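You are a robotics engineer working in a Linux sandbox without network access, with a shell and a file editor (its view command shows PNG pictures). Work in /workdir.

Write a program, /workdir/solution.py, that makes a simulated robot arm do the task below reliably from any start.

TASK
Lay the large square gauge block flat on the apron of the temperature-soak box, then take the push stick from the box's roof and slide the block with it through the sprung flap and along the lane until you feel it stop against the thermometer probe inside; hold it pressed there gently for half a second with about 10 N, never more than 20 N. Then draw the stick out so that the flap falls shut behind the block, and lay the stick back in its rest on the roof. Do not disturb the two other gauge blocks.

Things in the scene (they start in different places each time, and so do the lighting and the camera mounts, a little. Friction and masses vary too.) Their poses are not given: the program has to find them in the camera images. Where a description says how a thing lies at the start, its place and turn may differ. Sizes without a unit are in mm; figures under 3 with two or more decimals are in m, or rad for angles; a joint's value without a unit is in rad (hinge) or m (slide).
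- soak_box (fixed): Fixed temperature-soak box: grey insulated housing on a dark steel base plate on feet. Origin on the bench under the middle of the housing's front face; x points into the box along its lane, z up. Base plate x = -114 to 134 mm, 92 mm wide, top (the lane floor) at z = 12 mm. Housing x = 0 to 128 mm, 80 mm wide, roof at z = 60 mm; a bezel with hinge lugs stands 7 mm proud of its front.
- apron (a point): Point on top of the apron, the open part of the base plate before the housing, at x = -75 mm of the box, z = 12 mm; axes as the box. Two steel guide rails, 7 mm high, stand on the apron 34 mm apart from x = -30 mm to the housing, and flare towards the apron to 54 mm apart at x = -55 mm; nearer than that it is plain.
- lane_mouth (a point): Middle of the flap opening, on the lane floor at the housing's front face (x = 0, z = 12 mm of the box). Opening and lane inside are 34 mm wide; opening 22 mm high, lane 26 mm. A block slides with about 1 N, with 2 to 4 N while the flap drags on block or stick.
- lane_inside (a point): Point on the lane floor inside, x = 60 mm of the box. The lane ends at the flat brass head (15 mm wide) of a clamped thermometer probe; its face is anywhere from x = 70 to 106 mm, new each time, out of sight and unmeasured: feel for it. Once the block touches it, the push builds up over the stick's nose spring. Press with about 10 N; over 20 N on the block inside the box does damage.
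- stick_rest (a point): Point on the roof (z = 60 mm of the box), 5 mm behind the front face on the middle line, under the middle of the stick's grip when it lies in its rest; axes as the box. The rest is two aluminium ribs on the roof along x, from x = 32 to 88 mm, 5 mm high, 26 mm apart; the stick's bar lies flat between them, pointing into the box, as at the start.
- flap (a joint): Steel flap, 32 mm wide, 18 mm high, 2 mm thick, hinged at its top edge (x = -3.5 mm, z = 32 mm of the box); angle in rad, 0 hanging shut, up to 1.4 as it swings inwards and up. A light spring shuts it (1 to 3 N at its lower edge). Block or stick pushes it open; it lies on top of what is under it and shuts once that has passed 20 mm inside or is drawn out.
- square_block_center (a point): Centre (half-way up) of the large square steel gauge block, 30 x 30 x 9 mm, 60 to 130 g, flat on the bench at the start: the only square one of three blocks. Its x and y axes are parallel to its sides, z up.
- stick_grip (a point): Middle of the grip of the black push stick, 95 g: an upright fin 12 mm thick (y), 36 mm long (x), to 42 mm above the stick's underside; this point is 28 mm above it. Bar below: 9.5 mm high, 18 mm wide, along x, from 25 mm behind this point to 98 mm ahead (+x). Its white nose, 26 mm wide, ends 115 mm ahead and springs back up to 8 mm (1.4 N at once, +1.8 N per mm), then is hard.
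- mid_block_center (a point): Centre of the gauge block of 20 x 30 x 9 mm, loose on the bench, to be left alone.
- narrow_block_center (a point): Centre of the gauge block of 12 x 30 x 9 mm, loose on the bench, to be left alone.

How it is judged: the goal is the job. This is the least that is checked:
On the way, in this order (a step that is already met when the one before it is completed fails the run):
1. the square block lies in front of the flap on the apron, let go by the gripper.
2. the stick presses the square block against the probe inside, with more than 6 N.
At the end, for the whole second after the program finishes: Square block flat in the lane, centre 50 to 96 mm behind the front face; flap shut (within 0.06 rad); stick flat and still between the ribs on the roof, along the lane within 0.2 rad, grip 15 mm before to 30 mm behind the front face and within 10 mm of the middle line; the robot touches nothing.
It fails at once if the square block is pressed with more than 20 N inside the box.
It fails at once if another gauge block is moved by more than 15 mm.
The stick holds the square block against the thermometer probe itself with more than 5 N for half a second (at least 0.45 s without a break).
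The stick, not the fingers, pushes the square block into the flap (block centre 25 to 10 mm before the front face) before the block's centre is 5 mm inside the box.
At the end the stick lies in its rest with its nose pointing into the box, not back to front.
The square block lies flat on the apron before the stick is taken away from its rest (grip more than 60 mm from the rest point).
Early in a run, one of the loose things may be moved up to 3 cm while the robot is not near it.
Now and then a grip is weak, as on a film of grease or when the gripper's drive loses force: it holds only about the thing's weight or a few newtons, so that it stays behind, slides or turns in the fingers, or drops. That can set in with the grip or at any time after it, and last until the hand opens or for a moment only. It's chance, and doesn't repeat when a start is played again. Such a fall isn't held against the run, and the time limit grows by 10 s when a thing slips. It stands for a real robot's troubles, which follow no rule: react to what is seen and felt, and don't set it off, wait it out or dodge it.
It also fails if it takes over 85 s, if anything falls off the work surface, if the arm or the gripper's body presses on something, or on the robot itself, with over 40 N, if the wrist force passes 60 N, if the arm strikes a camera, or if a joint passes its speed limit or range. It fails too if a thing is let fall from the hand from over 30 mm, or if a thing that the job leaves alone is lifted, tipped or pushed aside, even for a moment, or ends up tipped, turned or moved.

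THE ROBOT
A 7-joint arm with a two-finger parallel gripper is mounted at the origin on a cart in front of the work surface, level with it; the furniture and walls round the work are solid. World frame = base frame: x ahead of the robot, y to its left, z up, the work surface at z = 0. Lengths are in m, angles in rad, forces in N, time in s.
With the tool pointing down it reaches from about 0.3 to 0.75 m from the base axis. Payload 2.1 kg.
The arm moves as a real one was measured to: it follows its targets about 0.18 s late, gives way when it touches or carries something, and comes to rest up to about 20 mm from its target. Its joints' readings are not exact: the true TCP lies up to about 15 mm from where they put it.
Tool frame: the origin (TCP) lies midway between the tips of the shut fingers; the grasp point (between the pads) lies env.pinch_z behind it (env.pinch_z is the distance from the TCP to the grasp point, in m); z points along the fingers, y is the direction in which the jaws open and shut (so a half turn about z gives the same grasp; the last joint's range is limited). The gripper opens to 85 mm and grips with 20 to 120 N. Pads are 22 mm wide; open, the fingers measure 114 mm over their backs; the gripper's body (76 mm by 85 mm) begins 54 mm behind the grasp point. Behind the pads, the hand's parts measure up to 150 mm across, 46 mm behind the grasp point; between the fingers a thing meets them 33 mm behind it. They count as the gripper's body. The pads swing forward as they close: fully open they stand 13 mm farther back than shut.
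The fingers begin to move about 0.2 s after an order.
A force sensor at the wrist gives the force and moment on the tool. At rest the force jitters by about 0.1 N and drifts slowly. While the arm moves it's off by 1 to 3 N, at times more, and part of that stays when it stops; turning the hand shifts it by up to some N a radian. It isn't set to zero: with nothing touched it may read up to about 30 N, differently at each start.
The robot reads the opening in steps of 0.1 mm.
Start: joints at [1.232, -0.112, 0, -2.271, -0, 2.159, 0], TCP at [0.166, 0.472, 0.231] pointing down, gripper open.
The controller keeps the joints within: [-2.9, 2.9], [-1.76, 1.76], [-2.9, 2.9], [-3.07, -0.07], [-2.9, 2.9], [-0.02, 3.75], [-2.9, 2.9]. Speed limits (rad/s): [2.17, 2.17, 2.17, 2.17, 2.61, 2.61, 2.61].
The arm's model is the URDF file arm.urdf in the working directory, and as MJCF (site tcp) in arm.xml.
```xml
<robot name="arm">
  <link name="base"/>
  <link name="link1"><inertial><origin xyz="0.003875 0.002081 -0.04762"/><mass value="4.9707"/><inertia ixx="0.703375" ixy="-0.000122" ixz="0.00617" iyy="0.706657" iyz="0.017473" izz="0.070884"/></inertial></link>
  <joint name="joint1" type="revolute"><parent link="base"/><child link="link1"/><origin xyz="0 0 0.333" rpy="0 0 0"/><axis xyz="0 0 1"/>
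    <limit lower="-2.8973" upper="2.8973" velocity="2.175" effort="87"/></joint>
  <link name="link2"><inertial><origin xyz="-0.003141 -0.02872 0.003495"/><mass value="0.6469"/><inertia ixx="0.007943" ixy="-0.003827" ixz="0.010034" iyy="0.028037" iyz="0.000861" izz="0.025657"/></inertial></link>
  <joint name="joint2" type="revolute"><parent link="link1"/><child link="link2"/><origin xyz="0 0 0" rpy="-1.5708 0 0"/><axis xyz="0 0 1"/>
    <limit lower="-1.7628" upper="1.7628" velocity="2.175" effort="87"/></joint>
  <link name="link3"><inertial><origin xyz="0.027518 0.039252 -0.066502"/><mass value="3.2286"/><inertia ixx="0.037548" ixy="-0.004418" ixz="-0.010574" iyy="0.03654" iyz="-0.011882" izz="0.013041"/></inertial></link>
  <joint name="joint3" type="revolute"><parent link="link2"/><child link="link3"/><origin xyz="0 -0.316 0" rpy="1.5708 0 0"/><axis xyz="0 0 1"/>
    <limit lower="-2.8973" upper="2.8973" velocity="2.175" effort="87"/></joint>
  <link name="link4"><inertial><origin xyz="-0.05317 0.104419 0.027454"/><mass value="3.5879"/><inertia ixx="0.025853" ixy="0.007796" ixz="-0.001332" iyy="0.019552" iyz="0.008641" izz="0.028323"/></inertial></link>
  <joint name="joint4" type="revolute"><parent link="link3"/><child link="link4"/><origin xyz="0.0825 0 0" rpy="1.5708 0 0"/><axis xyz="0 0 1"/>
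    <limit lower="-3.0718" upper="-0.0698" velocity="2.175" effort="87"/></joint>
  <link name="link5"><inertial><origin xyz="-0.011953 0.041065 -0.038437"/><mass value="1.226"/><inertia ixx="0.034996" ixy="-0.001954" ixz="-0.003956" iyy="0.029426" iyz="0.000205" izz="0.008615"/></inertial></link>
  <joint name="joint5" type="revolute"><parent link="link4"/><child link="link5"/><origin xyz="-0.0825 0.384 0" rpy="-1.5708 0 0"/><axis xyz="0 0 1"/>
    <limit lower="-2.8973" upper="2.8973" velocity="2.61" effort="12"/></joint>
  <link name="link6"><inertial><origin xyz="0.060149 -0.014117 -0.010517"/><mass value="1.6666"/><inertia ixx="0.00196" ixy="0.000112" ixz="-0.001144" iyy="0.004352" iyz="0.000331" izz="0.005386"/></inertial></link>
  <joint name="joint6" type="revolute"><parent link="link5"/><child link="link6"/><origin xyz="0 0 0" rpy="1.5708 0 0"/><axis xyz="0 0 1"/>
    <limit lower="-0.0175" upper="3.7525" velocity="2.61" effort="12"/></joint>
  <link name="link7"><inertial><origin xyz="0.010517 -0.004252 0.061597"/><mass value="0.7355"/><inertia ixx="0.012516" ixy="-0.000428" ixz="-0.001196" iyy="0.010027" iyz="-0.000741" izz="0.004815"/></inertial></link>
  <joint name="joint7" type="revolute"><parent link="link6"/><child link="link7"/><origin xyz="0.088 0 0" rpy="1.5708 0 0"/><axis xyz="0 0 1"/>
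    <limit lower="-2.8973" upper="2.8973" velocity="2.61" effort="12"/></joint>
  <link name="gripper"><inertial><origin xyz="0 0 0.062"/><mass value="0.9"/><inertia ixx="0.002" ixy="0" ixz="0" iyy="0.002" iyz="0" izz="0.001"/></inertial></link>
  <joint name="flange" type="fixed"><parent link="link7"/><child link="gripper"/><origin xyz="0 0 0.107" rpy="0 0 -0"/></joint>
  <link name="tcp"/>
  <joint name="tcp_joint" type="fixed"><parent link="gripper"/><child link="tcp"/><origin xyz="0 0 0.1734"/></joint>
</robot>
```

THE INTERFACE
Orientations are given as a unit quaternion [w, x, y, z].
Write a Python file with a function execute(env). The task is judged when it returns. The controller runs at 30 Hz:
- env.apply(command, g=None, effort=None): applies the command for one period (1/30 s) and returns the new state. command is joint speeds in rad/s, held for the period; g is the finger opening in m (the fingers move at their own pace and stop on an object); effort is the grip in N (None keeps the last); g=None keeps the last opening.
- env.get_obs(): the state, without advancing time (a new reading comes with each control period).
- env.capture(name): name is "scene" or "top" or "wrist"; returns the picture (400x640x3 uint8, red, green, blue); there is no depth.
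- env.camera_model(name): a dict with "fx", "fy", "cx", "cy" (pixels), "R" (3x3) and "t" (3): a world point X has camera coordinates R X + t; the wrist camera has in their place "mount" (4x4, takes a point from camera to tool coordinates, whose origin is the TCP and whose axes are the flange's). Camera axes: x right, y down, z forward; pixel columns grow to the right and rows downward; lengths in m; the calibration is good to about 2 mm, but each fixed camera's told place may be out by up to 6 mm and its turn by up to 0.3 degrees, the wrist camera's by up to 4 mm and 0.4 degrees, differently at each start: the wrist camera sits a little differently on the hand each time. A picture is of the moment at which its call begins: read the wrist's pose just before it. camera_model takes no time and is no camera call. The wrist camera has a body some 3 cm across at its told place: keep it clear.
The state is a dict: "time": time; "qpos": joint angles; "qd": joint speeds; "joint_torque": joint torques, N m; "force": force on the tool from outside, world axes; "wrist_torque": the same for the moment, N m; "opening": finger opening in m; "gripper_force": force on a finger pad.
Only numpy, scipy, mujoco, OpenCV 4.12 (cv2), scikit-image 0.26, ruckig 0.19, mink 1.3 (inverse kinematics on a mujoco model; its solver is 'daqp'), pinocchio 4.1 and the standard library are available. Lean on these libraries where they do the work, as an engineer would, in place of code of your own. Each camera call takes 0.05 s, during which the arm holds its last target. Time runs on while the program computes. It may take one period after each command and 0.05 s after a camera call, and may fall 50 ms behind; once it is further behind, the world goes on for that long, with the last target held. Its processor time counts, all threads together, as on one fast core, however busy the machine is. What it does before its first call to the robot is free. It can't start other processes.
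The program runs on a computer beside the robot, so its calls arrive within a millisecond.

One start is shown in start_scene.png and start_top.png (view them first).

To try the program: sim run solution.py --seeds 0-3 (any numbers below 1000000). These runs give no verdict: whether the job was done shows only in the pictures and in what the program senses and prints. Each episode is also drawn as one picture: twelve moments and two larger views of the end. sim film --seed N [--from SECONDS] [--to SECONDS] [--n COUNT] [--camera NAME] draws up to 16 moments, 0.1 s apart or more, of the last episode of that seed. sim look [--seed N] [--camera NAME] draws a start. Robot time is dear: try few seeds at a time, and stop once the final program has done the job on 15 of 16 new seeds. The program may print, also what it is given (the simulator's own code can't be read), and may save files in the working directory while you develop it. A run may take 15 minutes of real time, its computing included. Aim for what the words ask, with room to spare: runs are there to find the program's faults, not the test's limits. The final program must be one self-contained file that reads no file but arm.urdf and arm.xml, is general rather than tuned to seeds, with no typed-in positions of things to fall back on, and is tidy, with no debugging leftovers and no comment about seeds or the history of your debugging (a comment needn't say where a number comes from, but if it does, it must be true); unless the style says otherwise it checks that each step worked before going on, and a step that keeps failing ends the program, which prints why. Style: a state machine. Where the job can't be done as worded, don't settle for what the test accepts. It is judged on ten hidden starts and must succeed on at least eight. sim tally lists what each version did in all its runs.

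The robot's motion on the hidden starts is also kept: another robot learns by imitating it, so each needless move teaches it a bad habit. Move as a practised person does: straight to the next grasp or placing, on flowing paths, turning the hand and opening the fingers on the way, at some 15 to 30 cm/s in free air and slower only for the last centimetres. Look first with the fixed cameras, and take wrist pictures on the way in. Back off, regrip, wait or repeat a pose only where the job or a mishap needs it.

View /workdir/start_scene.png

View /workdir/start_top.png

```bash
cd /workdir; ls -la; cat arm.xml; sim --help; nproc; python -V
```

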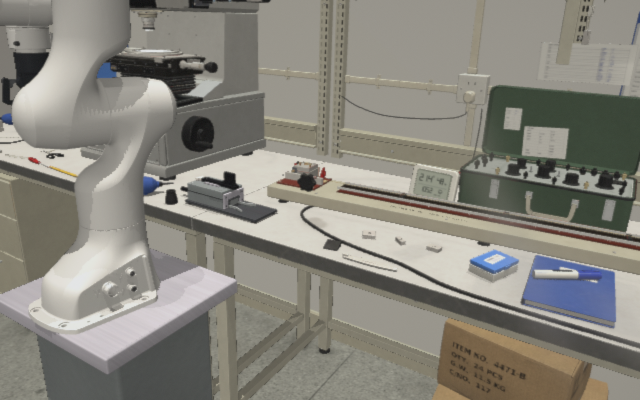

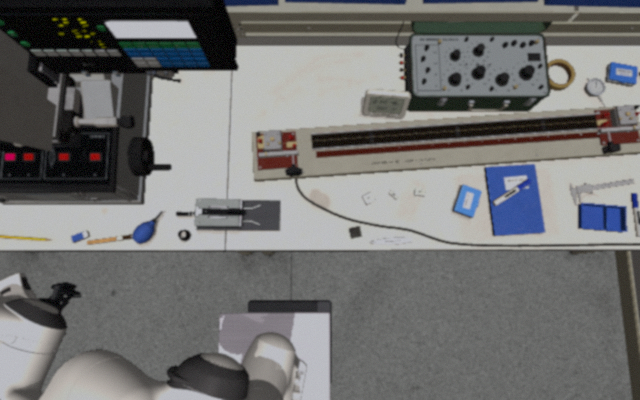

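```text
total 732
drwxr-xr-x  3 agent agent   4096 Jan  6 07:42 .
drwxr-xr-x 23 root  root    4096 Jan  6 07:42 ..
-rw-r--r--  1 agent agent   3563 Jan  1  1970 arm.urdf
-rw-r--r--  1 agent agent   2535 Jan  1  1970 arm.xml
drwxr-xr-x  2 agent agent   4096 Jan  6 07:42 pics
-rw-r--r--  1 agent agent 329109 Jan  1  1970 start_scene.png
-rw-r--r--  1 agent agent 396903 Jan  1  1970 start_top.png
<mujoco model="arm">
  <compiler angle="radian" eulerseq="XYZ"/>
  <worldbody>
    <body name="link1" pos="0 0 0.333" euler="0 0 0">
      <joint name="joint1" axis="0 0 1" range="-2.8973 2.8973" armature="0.0347"/>
      <inertial pos="0.003875 0.002081 -0.04762" mass="4.9707" fullinertia="0.703375 0.706657 0.070884 -0.000122 0.00617 0.017473"/>
      <body name="link2" pos="0 0 0" euler="-1.5708 0 0">
        <joint name="joint2" axis="0 0 1" range="-1.7628 1.7628" armature="0.0878"/>
        <inertial pos="-0.003141 -0.02872 0.003495" mass="0.6469" fullinertia="0.007943 0.028037 0.025657 -0.003827 0.010034 0.000861"/>
        <body name="link3" pos="0 -0.316 0" euler="1.5708 0 0">
          <joint name="joint3" axis="0 0 1" range="-2.8973 2.8973" armature="0.0958"/>
          <inertial pos="0.027518 0.039252 -0.066502" mass="3.2286" fullinertia="0.037548 0.03654 0.013041 -0.004418 -0.010574 -0.011882"/>
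          <body name="link4" pos="0.0825 0 0" euler="1.5708 0 0">
            <joint name="joint4" axis="0 0 1" range="-3.0718 -0.0698" armature="0.032"/>
            <inertial pos="-0.05317 0.104419 0.027454" mass="3.5879" fullinertia="0.025853 0.019552 0.028323 0.007796 -0.001332 0.008641"/>
            <body name="link5" pos="-0.0825 0.384 0" euler="-1.5708 0 0">
              <joint name="joint5" axis="0 0 1" range="-2.8973 2.8973" armature="0.0621"/>
              <inertial pos="-0.011953 0.041065 -0.038437" mass="1.226" fullinertia="0.034996 0.029426 0.008615 -0.001954 -0.003956 0.000205"/>
              <body name="link6" pos="0 0 0" euler="1.5708 0 0">
                <joint name="joint6" axis="0 0 1" range="-0.0175 3.7525" armature="0.0664"/>
                <inertial pos="0.060149 -0.014117 -0.010517" mass="1.6666" fullinertia="0.00196 0.004352 0.005386 0.000112 -0.001144 0.000331"/>
                <body name="link7" pos="0.088 0 0" euler="1.5708 0 0">
                  <joint name="joint7" axis="0 0 1" range="-2.8973 2.8973" armature="0.021"/>
                  <inertial pos="0.010517 -0.004252 0.061597" mass="0.7355" fullinertia="0.012516 0.010027 0.004815 -0.000428 -0.001196 -0.000741"/>
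                  <body name="gripper" pos="0 0 0.107" euler="0 0 -0">
                    <inertial pos="0 0 0.062" mass="0.9" diaginertia="0.002 0.002 0.001"/>
                    <site name="tcp" pos="0 0 0.1734"/>
                  </body>
                </body>
              </body>
            </body>
          </body>
        </body>
      </body>
    </body>
  </worldbody>
</mujoco>usage: sim [-h] {run,look,film,tally} ...

positional arguments:
  {run,look,film,tally}

options:
  -h, --help            show this help message and exit
4
Python 3.13.15
```

```bash
cd /workdir; sim run --help; sim look --help; sim film --help; for s in 1 2 3 4 5 6; do sim look --seed $s --camera top; done; sim look --seed 1 --camera wrist; ls pics
```

```text
usage: sim run [-h] [--seeds SEEDS] [--film] program

positional arguments:
  program

options:
  -h, --help     show this help message and exit
  --seeds SEEDS
  --film
usage: sim look [-h] [--seed SEED] [--camera CAMERA]

options:
  -h, --help       show this help message and exit
  --seed SEED
  --camera CAMERA
usage: sim film [-h] [--seed SEED] [--from START] [--to STOP] [--n N]
                [--camera CAMERA]

options:
  -h, --help       show this help message and exit
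  --seed SEED
  --from START
  --to STOP
  --n N
  --camera CAMERA
picture: /workdir/pics/look_1.png
picture: /workdir/pics/look_2.png
picture: /workdir/pics/look_3.png
picture: /workdir/pics/look_4.png
picture: /workdir/pics/look_5.png
picture: /workdir/pics/look_6.png
picture: /workdir/pics/look_7.png
look_1.png
look_2.png
look_3.png
look_4.png
look_5.png
look_6.png
look_7.png
```

```bash
cd /workdir; python -c "
import cv2,numpy as np
im=[cv2.imread(f'pics/look_{i}.png') for i in range(1,7)]
print(im[0].shape)
cv2.imwrite('m.png',np.vstack([np.hstack(im[i:i+2]) for i in (0,2,4)]))"
```

View /workdir/m.png

View /workdir/pics/look_7.png

```text
(400, 640, 3)
```

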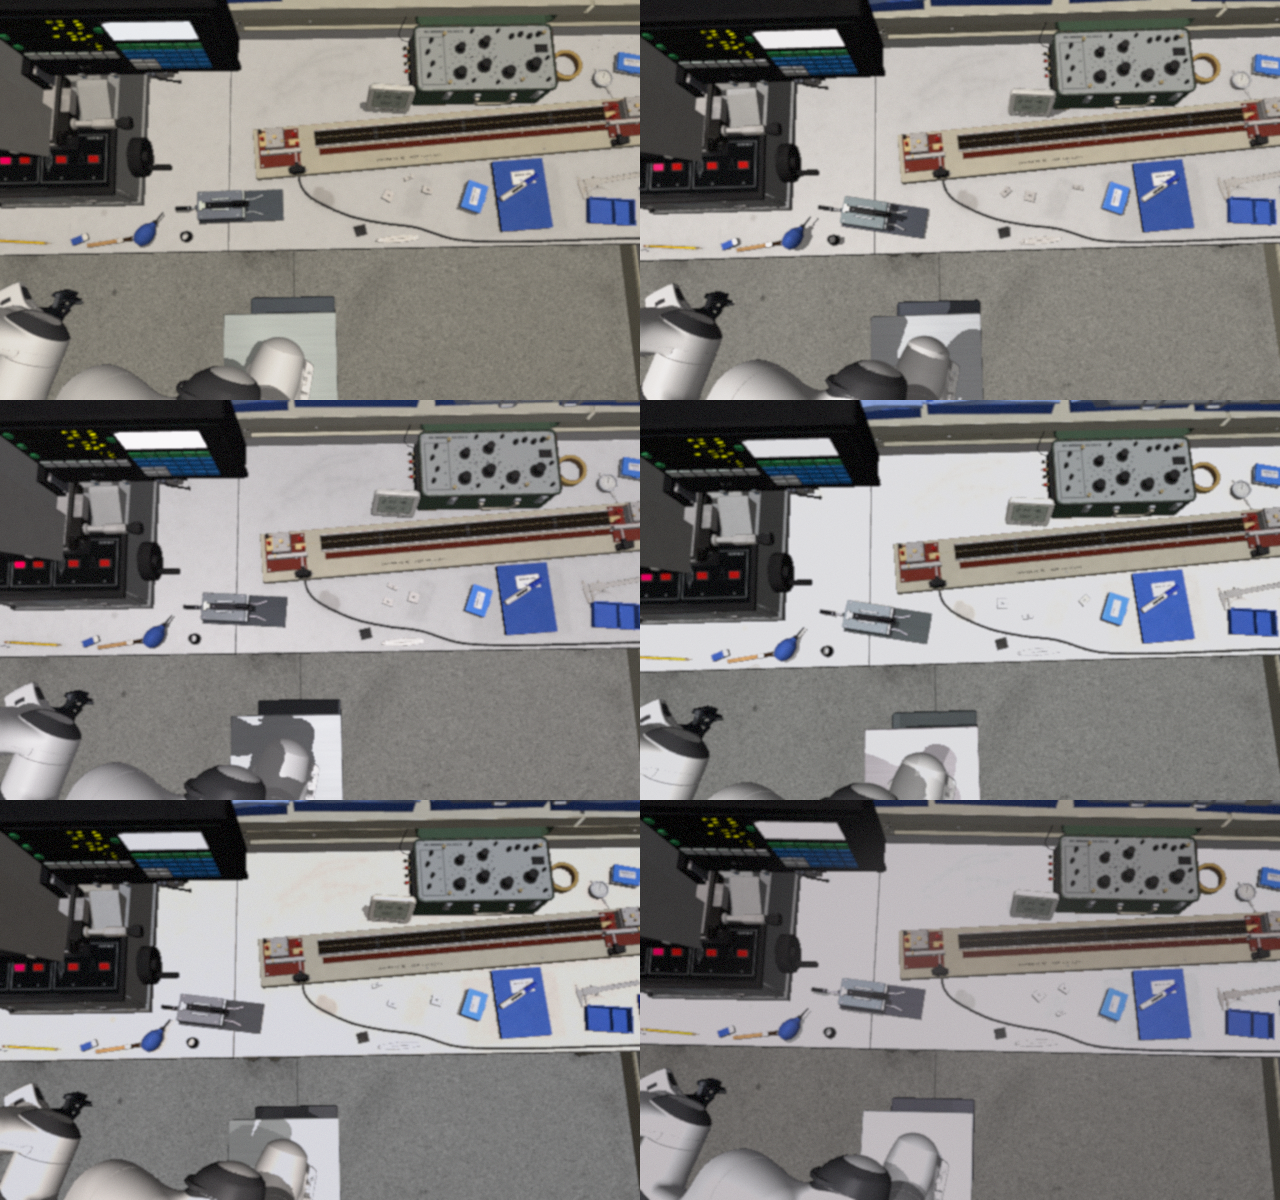

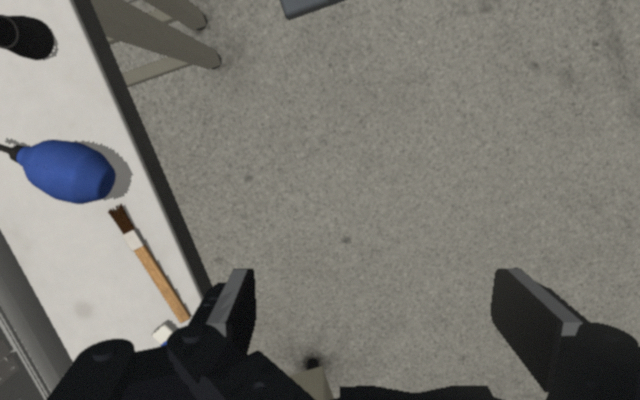

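```bash
cd /workdir; mkdir -p d; cat > p0.py <<'E'
import numpy as np, cv2, pickle
def execute(env):
    np.set_printoptions(precision=4,suppress=True)
    for n in ("scene","top","wrist"): print(n, env.camera_model(n))
    print(env.pinch_z, env.get_obs(), [a for a in dir(env) if not a.startswith('_')])
    pickle.dump({n:(env.camera_model(n),[env.capture(n) for _ in range(3)]) for n in ("scene","top","wrist")},open('d/p0.pkl','wb'))
E
sim run p0.py --seeds 1
```

```text
seed 1: ran (1.75 s)
  peaks (forces smoothed over 0.04 s; joint_speed as a share of its limit): {'wrist_N': 0.03, 'joint_speed': 0.0}
  printed:
    scene {'fx': 505.8364816098052, 'fy': 505.8364816098052, 'cx': 319.6443783190268, 'cy': 189.5759680449143, 'R': array([[ 0.5265, -0.8501, -0.0042],
           [-0.2823, -0.1702, -0.9441],
           [ 0.8019,  0.4983, -0.3296]]), 't': array([-0.3574,  0.1949,  0.9254])}
    top {'fx': 466.33142222922464, 'fy': 466.33142222922464, 'cx': 322.2335696974759, 'cy': 198.3833459938813, 'R': array([[-0.0191, -0.9998,  0.0036],
           [-0.9861,  0.0182, -0.1649],
           [ 0.1649, -0.0066, -0.9863]]), 't': array([-0.1122,  0.4717,  1.3067])}
    wrist {'fx': 395.00825522967244, 'fy': 395.00825522967244, 'cx': 320.0268134637426, 'cy': 202.00153359844606, 'mount': array([[-0.0004,  0.9639,  0.2662, -0.0669],
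           [-1.    , -0.0006,  0.0009,  0.0217],
           [ 0.001 , -0.2662,  0.9639, -0.1421],
           [ 0.    ,  0.    ,  0.    ,  1.    ]])}
    0.0187 {'time': 0.0, 'qpos': array([ 1.232 , -0.1062,  0.    , -2.2708,  0.    ,  2.1593, -0.    ]), 'qd': array([-0.0024, -0.0001,  0.0031,  0.0024,  0.0019,  0.0021,  0.0012]), 'joint_torque': array([ -0.0151, -27.0759,  -0.0991,  22.8788,   0.5916,   2.5754,
             0.0533]), 'force': array([ 0.648 , -4.2837, -1.9234]), 'wrist_torque': array([-0.0464,  0.0063, -0.0467]), 'gripper_force': 0.0, 'opening': 0.085386} ['IKError', 'apply', 'camera_model', 'capture', 'get_obs', 'pinch_z']
1 run
```

```bash
cd /workdir; cat > p1.py <<'E'
import numpy as np, cv2, pickle, mujoco, os, time
from scipy.spatial.transform import Rotation as Rot
m=mujoco.MjModel.from_xml_path('arm.xml'); d=mujoco.MjData(m)
def fk(q):
    d.qpos[:]=q; mujoco.mj_kinematics(m,d); mujoco.mj_comPos(m,d)
    return d.site_xpos[0].copy(), d.site_xmat[0].reshape(3,3).copy()
def down(y): return np.array([[np.cos(y),np.sin(y),0],[np.sin(y),-np.cos(y),0],[0,0,-1]])
def ik(q,p,R):
    q=q.copy()
    for i in range(4):
        P,Q=fk(q); J=np.zeros((6,7)); mujoco.mj_jacSite(m,d,J[:3],J[3:],0)
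        e=np.r_[p-P,Rot.from_matrix(R@Q.T).as_rotvec()]
        J[:,2]=0
        q+=J.T@np.linalg.solve(J@J.T+1e-6*np.eye(6),e)
    return q
def execute(env):
    np.set_printoptions(precision=4,suppress=True)
    o=env.get_obs(); qt=o['qpos'].copy(); log=[]; pics=[]
    cams={n:env.camera_model(n) for n in ('scene','top','wrist')}
    def cap(n):
        o=env.get_obs(); pics.append((n,o,env.capture(n)))
    cap('top');cap('scene')
    p,R=fk(qt); y=np.arctan2(R[1,0],R[0,0])
    for P,Y,T in [((.42,.12,.2),1.57,2.),((.45,.08,.13),1.57,1),((.45,.02,.06),1.57,1),((.45,-.02,.15),1.57,1),((.48,-.33,.16),.8,1.8),((.48,-.33,.08),.8,1),((.48,-.33,.04),.8,1)]:
        P=np.array(P); n=int(T*30)
        for i in range(n+25):
            s=min(1,(i+1)/n); s=s**3*(10-15*s+6*s*s)
            q=ik(qt,p+(P-p)*s,down(y+(Y-y)*s))
            o=env.apply((q-qt)*30); qt=q; log.append((qt,o))
            if i==n//2: cap('wrist')
        cap('wrist'); p,y=P,Y
        print(P,fk(o['qpos'])[0]-P,o['qpos']-qt,o['force'])
    pickle.dump((cams,log,pics),open('d/p1.pkl','wb'))
E
sim run p1.py --seeds 1; python -c "
import pickle,cv2,numpy as np
c,l,p=pickle.load(open('d/p1.pkl','rb'))
im=[x[2][...,::-1] for x in p if x[0]=='wrist']
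cv2.imwrite('m.png',np.vstack([np.hstack(im[i:i+2]) for i in (0,2,4,6)]))
cv2.imwrite('m2.png',np.vstack([np.hstack(im[i:i+2]) for i in (8,10,12)]))"
```

View /workdir/m.png

View /workdir/m2.png

```text
seed 1: ran (16.73 s)
  peaks (forces smoothed over 0.04 s; joint_speed as a share of its limit): {'wrist_N': 1.92, 'joint_speed': 0.48}
  printed:
    [0.42 0.12 0.2 ] [-0.008   0.0002 -0.0022] [ 0.013  -0.016  -0.0085 -0.0209  0.     -0.0006  0.0248] [ 1.7696 -2.7123 -2.1993]
    [0.45 0.08 0.13] [-0.007   0.0014 -0.0027] [ 0.014  -0.007  -0.0085 -0.0145  0.     -0.0013  0.025 ] [ 2.1285 -3.0152 -2.3352]
    [0.45 0.02 0.06] [-0.0019  0.0019 -0.001 ] [ 0.0133  0.003  -0.0085  0.0043  0.     -0.0126  0.0245] [ 1.8967 -2.8828 -1.9991]
    [ 0.45 -0.02  0.15] [ 0.001   0.003  -0.0055] [ 0.0147  0.0085 -0.0085 -0.0101  0.      0.0273  0.0255] [ 1.8348 -2.9574 -2.0505]
    [ 0.48 -0.33  0.16] [-0.0032  0.0016 -0.0024] [ 0.008  -0.0148 -0.0085 -0.0315  0.      0.0306 -0.0192] [-1.3147 -5.3005 -1.9616]
    [ 0.48 -0.33  0.08] [-0.002   0.0005 -0.0019] [ 0.0081  0.0046 -0.0085  0.0043  0.     -0.0105 -0.0191] [-1.3736 -5.5754 -1.9245]
    [ 0.48 -0.33  0.04] [-0.0024  0.0006 -0.0002] [ 0.008  -0.0001 -0.0085  0.002   0.     -0.0122 -0.0189] [-1.2503 -5.3589 -1.8963]
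seed 1 drawn, picture: /workdir/pics/film_2_1.png
1 run
```

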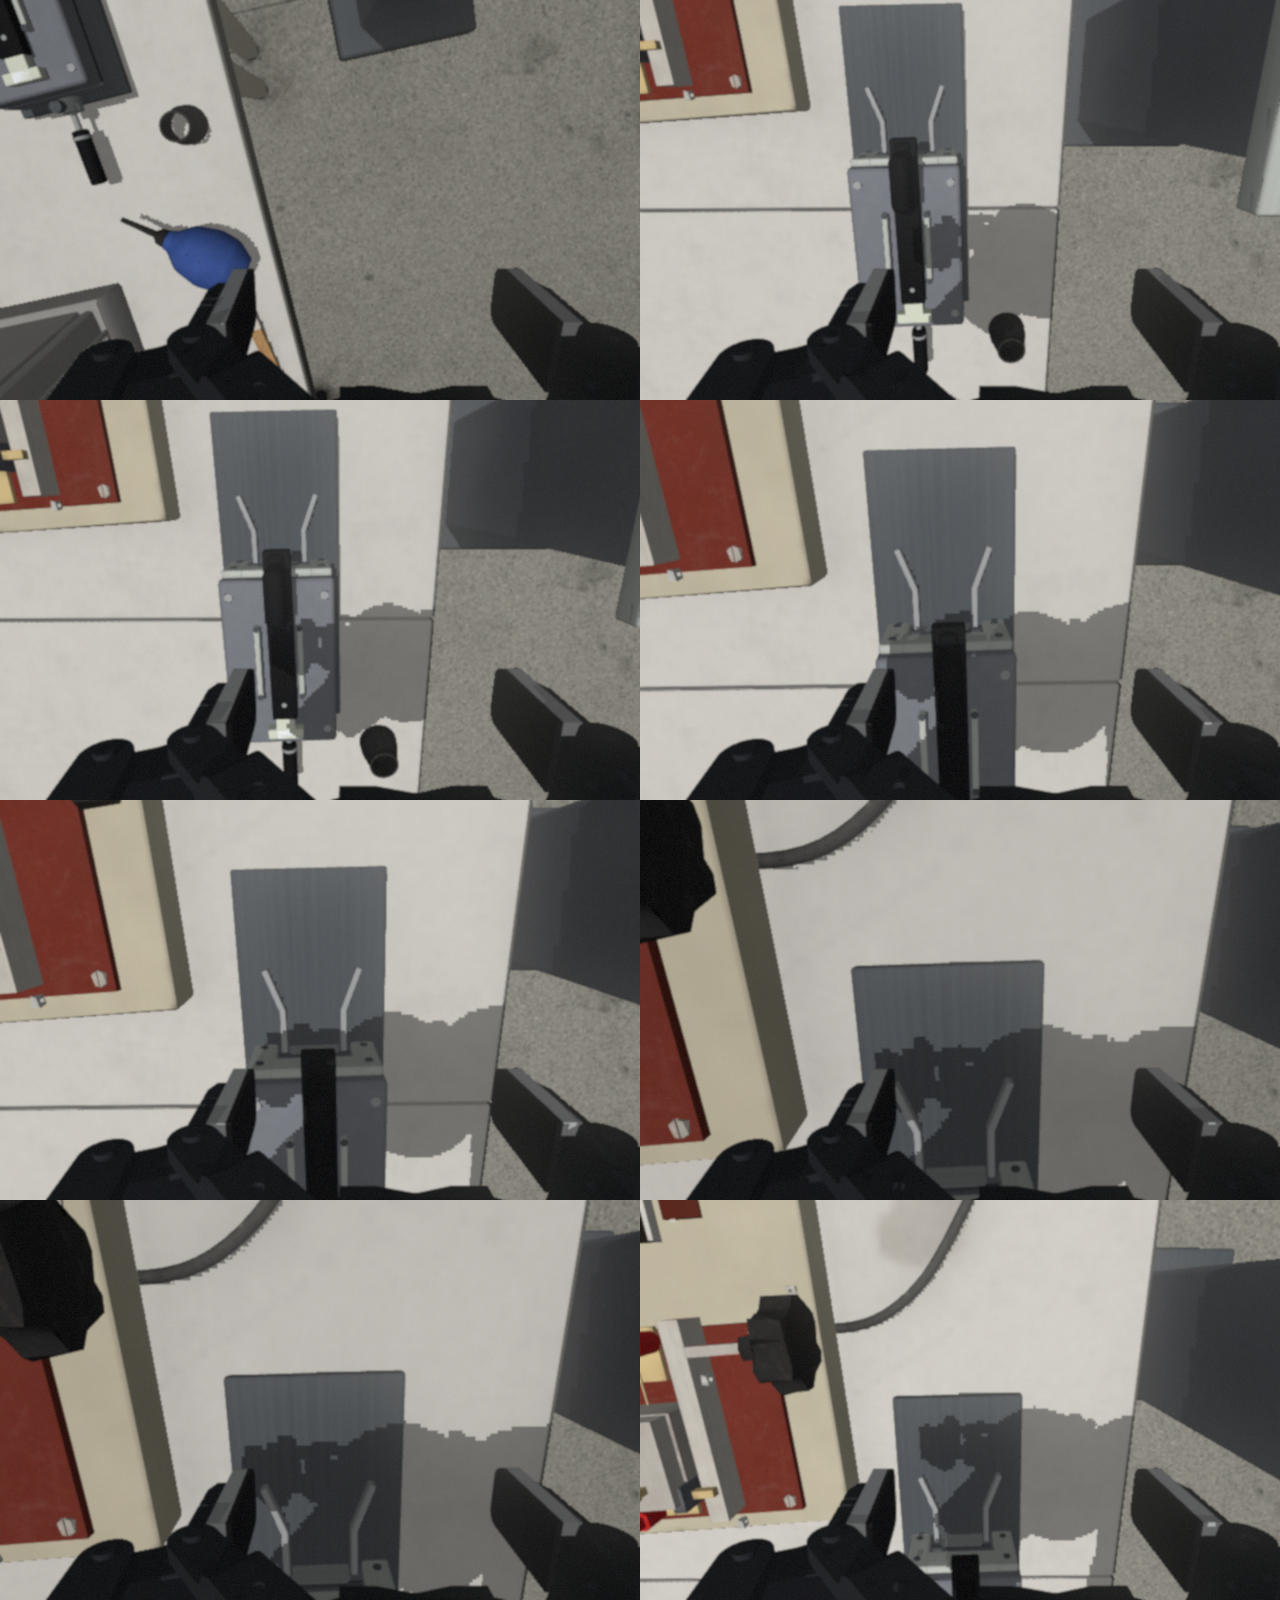

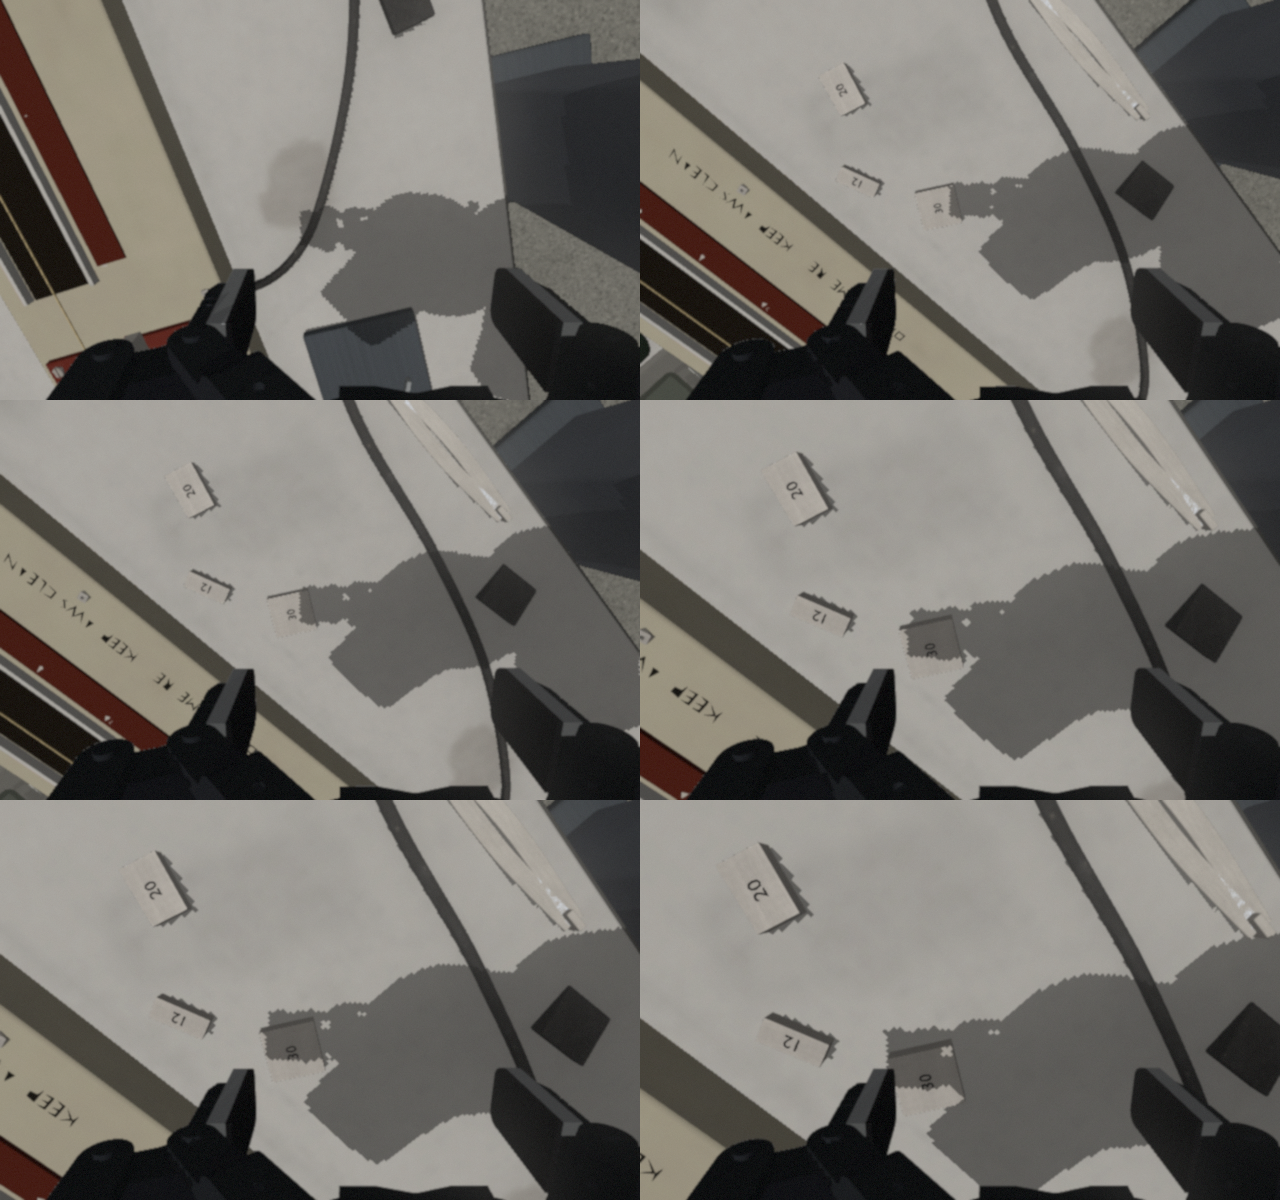

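```bash
cd /workdir; cat > z.py <<'E'
import pickle,cv2,numpy as np
c,l,p=pickle.load(open('d/p1.pkl','rb'))
im=[x[2][...,::-1] for x in p if x[0]=='wrist']
out=[]
for a,sl in ((im[10],np.s_[50:250,150:350]),(im[13],np.s_[30:330,50:350]),(p[0][2][...,::-1],np.s_[160:230,370:440]),(p[1][2][...,::-1],np.s_[190:290,350:450])):
    f=a[sl].astype(np.float32); g=cv2.GaussianBlur(f,(0,0),1)
    ch=np.log(g[...,2]+1)-np.log(g[...,1]+1); ch=np.clip((ch-np.median(ch))*2500+128,0,255)
    c2=np.log(g[...,2]+1)-np.log(g[...,0]+1); c2=np.clip((c2-np.median(c2))*2500+128,0,255)
    r=lambda x:cv2.resize(x.astype(np.uint8),(450,450),interpolation=cv2.INTER_CUBIC)
    out.append(np.hstack([r(np.clip((f-np.median(f))*3+128,0,255)),r(np.dstack([ch]*3)),r(np.dstack([c2]*3))]))
cv2.imwrite('m.png',np.vstack(out))
E
python z.py
```

View /workdir/m.png

View /workdir/pics/film_2_1.png

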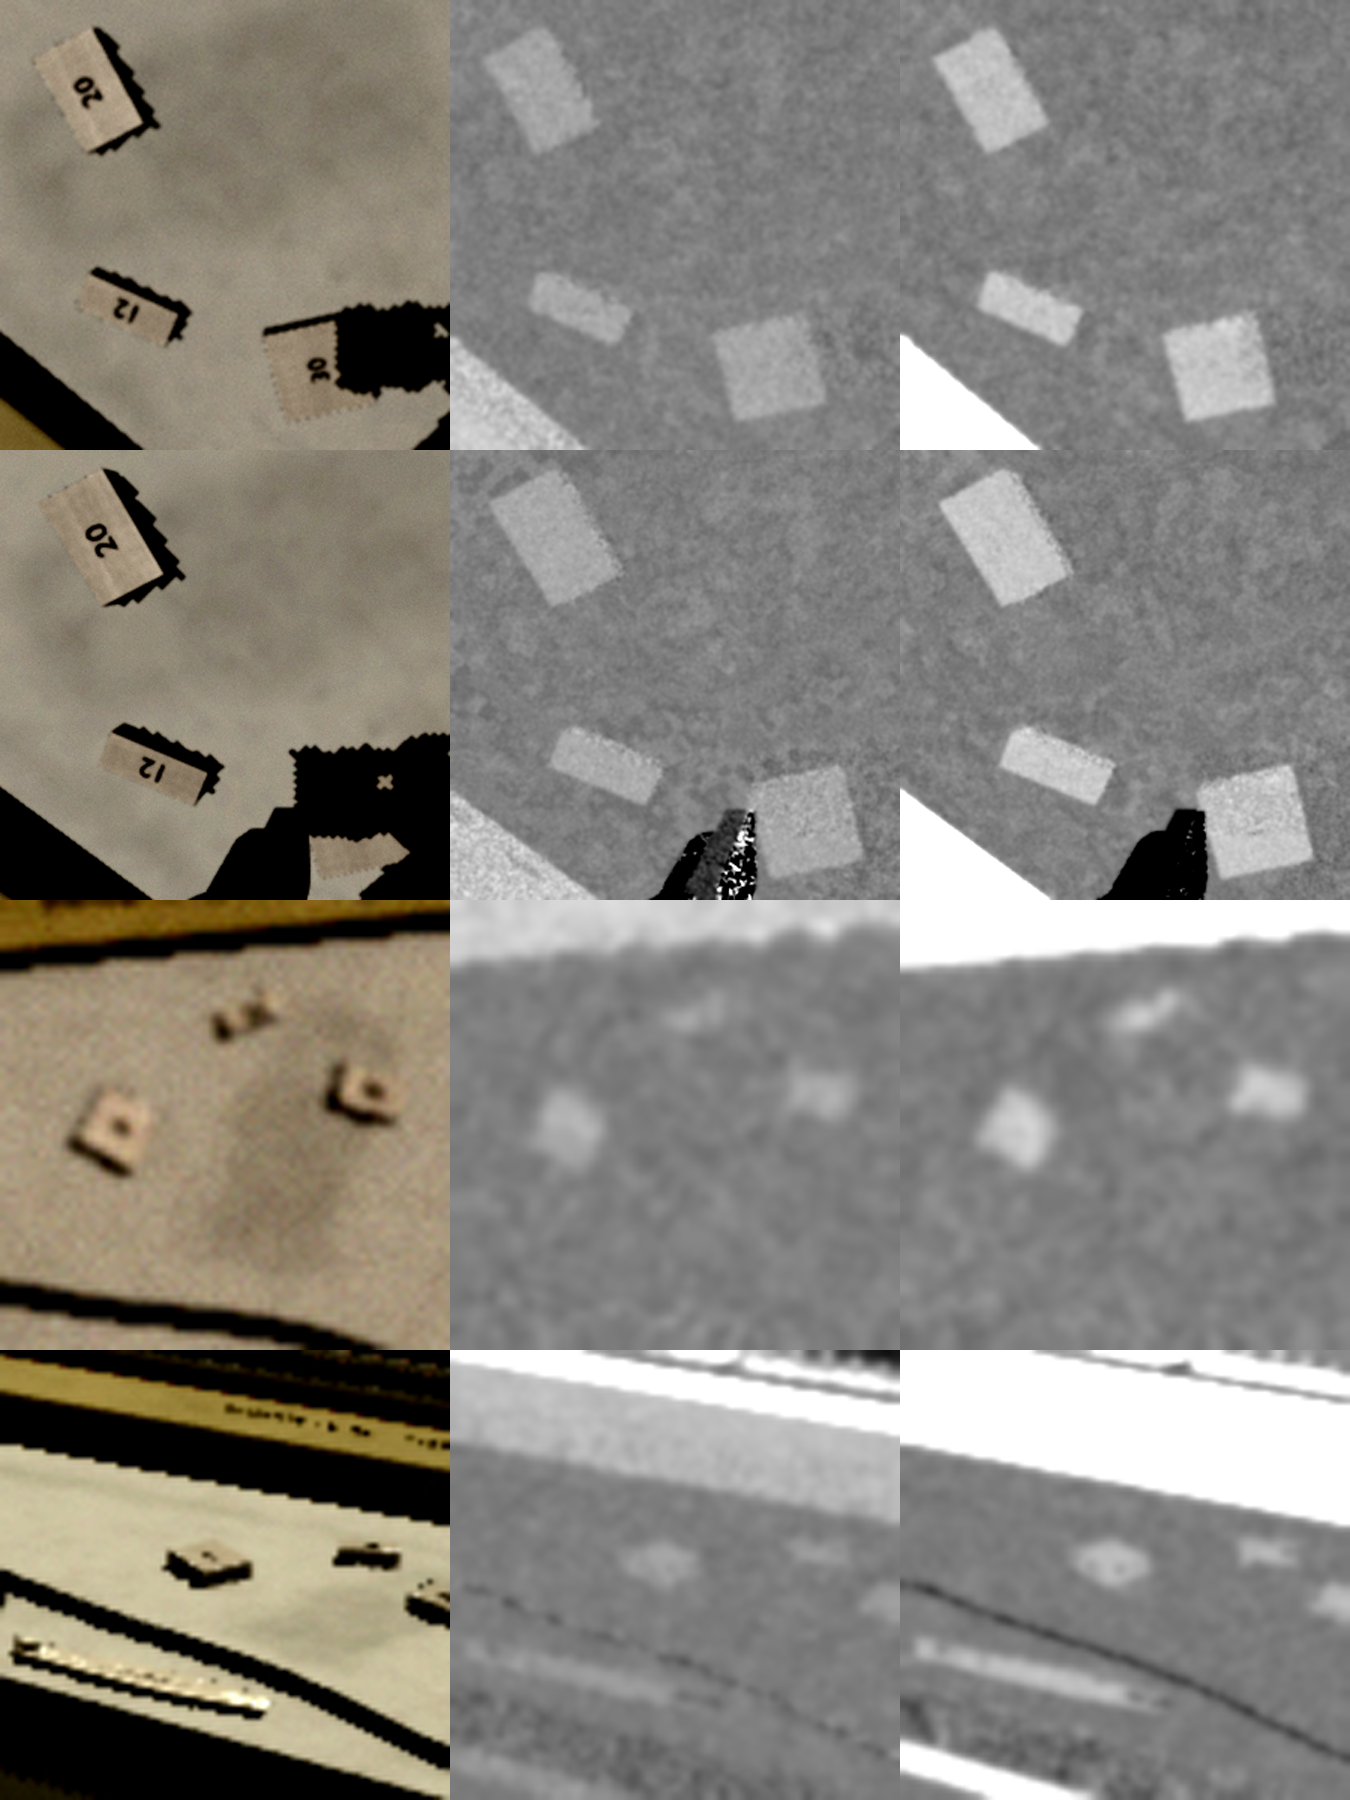

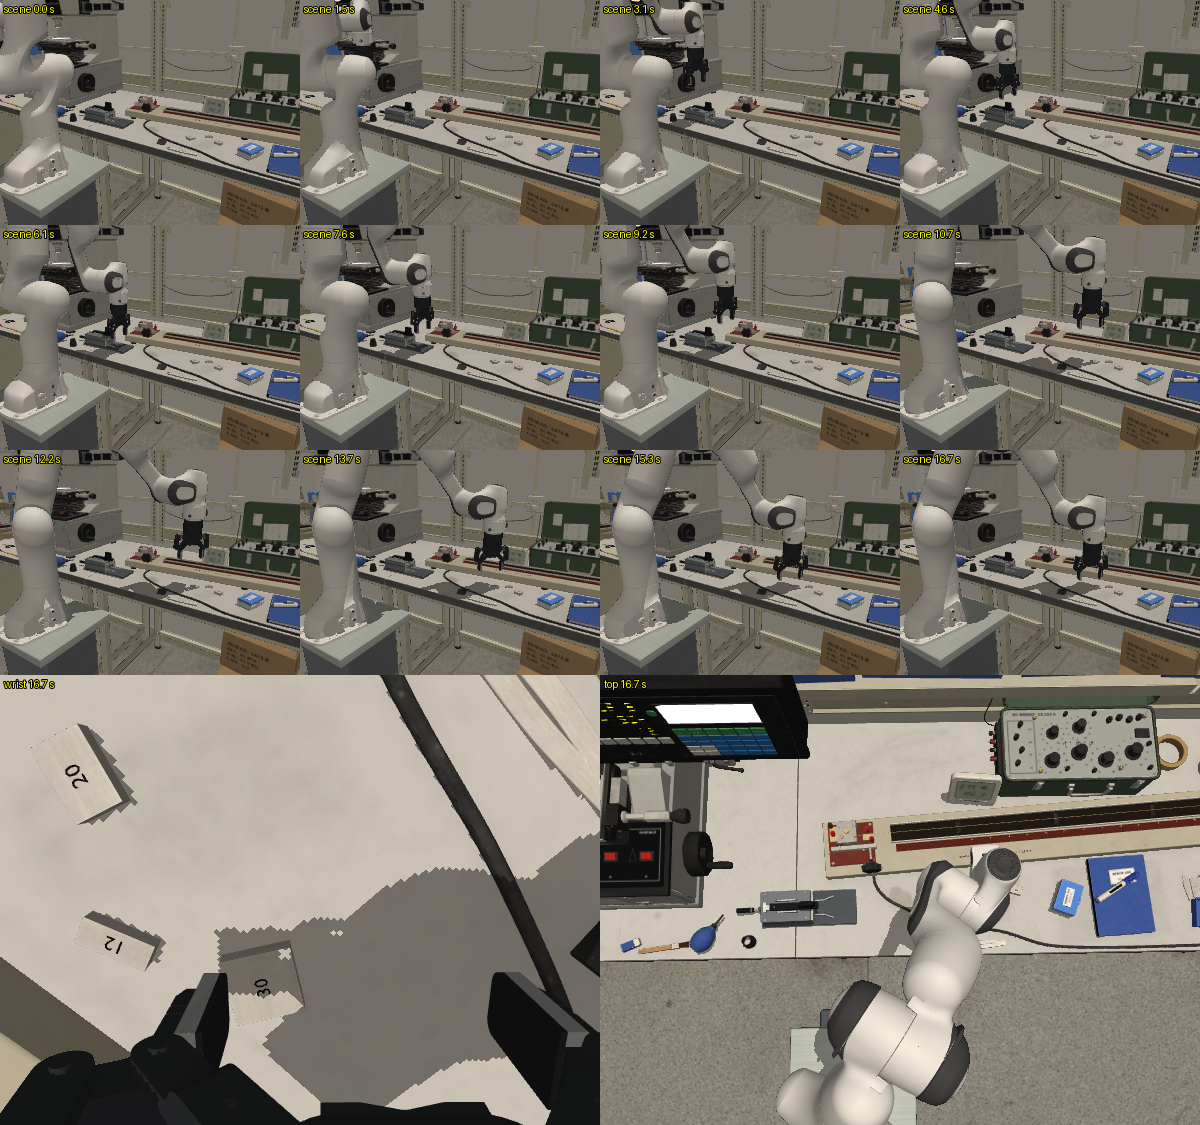

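```bash
cd /workdir; mkdir -p looks; for s in $(seq 0 23); do f=$(sim look --seed $s --camera top | awk '{print $2}'); mv $f looks/top_$s.png; done; python -c "
import cv2,numpy as np
o=[]
for s in range(24):
    a=cv2.imread(f'looks/top_{s}.png')[160:260,290:490]
    g=cv2.GaussianBlur(a.astype(np.float32),(0,0),.8)
    c=np.log(g[...,2]+1)-np.log(g[...,0]+1); c=np.clip((c-np.median(c))*2500+128,0,255).astype(np.uint8)
    print(s,np.median(a.reshape(-1,3),0))
    o.append(cv2.resize(np.hstack([a,np.dstack([c]*3)]),None,fx=1.5,fy=1.5))
cv2.imwrite('m.png',np.vstack([np.hstack(o[i:i+3]) for i in range(0,24,3)]))"
```

View /workdir/m.png

```text
0 [194. 196. 198.]
1 [178. 185. 191.]
2 [195. 198. 203.]
3 [200. 197. 201.]
4 [222. 220. 220.]
5 [213. 213. 213.]
6 [188. 184. 188.]
7 [181. 181. 183.]
8 [218. 222. 220.]
9 [202. 204. 207.]
10 [195. 196. 202.]
11 [184. 183. 187.]
12 [203. 201. 203.]
13 [193. 193. 193.]
14 [196. 198. 204.]
15 [215. 214. 217.]
16 [212. 213. 215.]
17 [163. 171. 180.]
18 [182. 185. 189.]
19 [185. 185. 188.]
20 [162. 163. 165.]
21 [194. 191. 193.]
22 [221. 220. 223.]
23 [160. 164. 171.]
```

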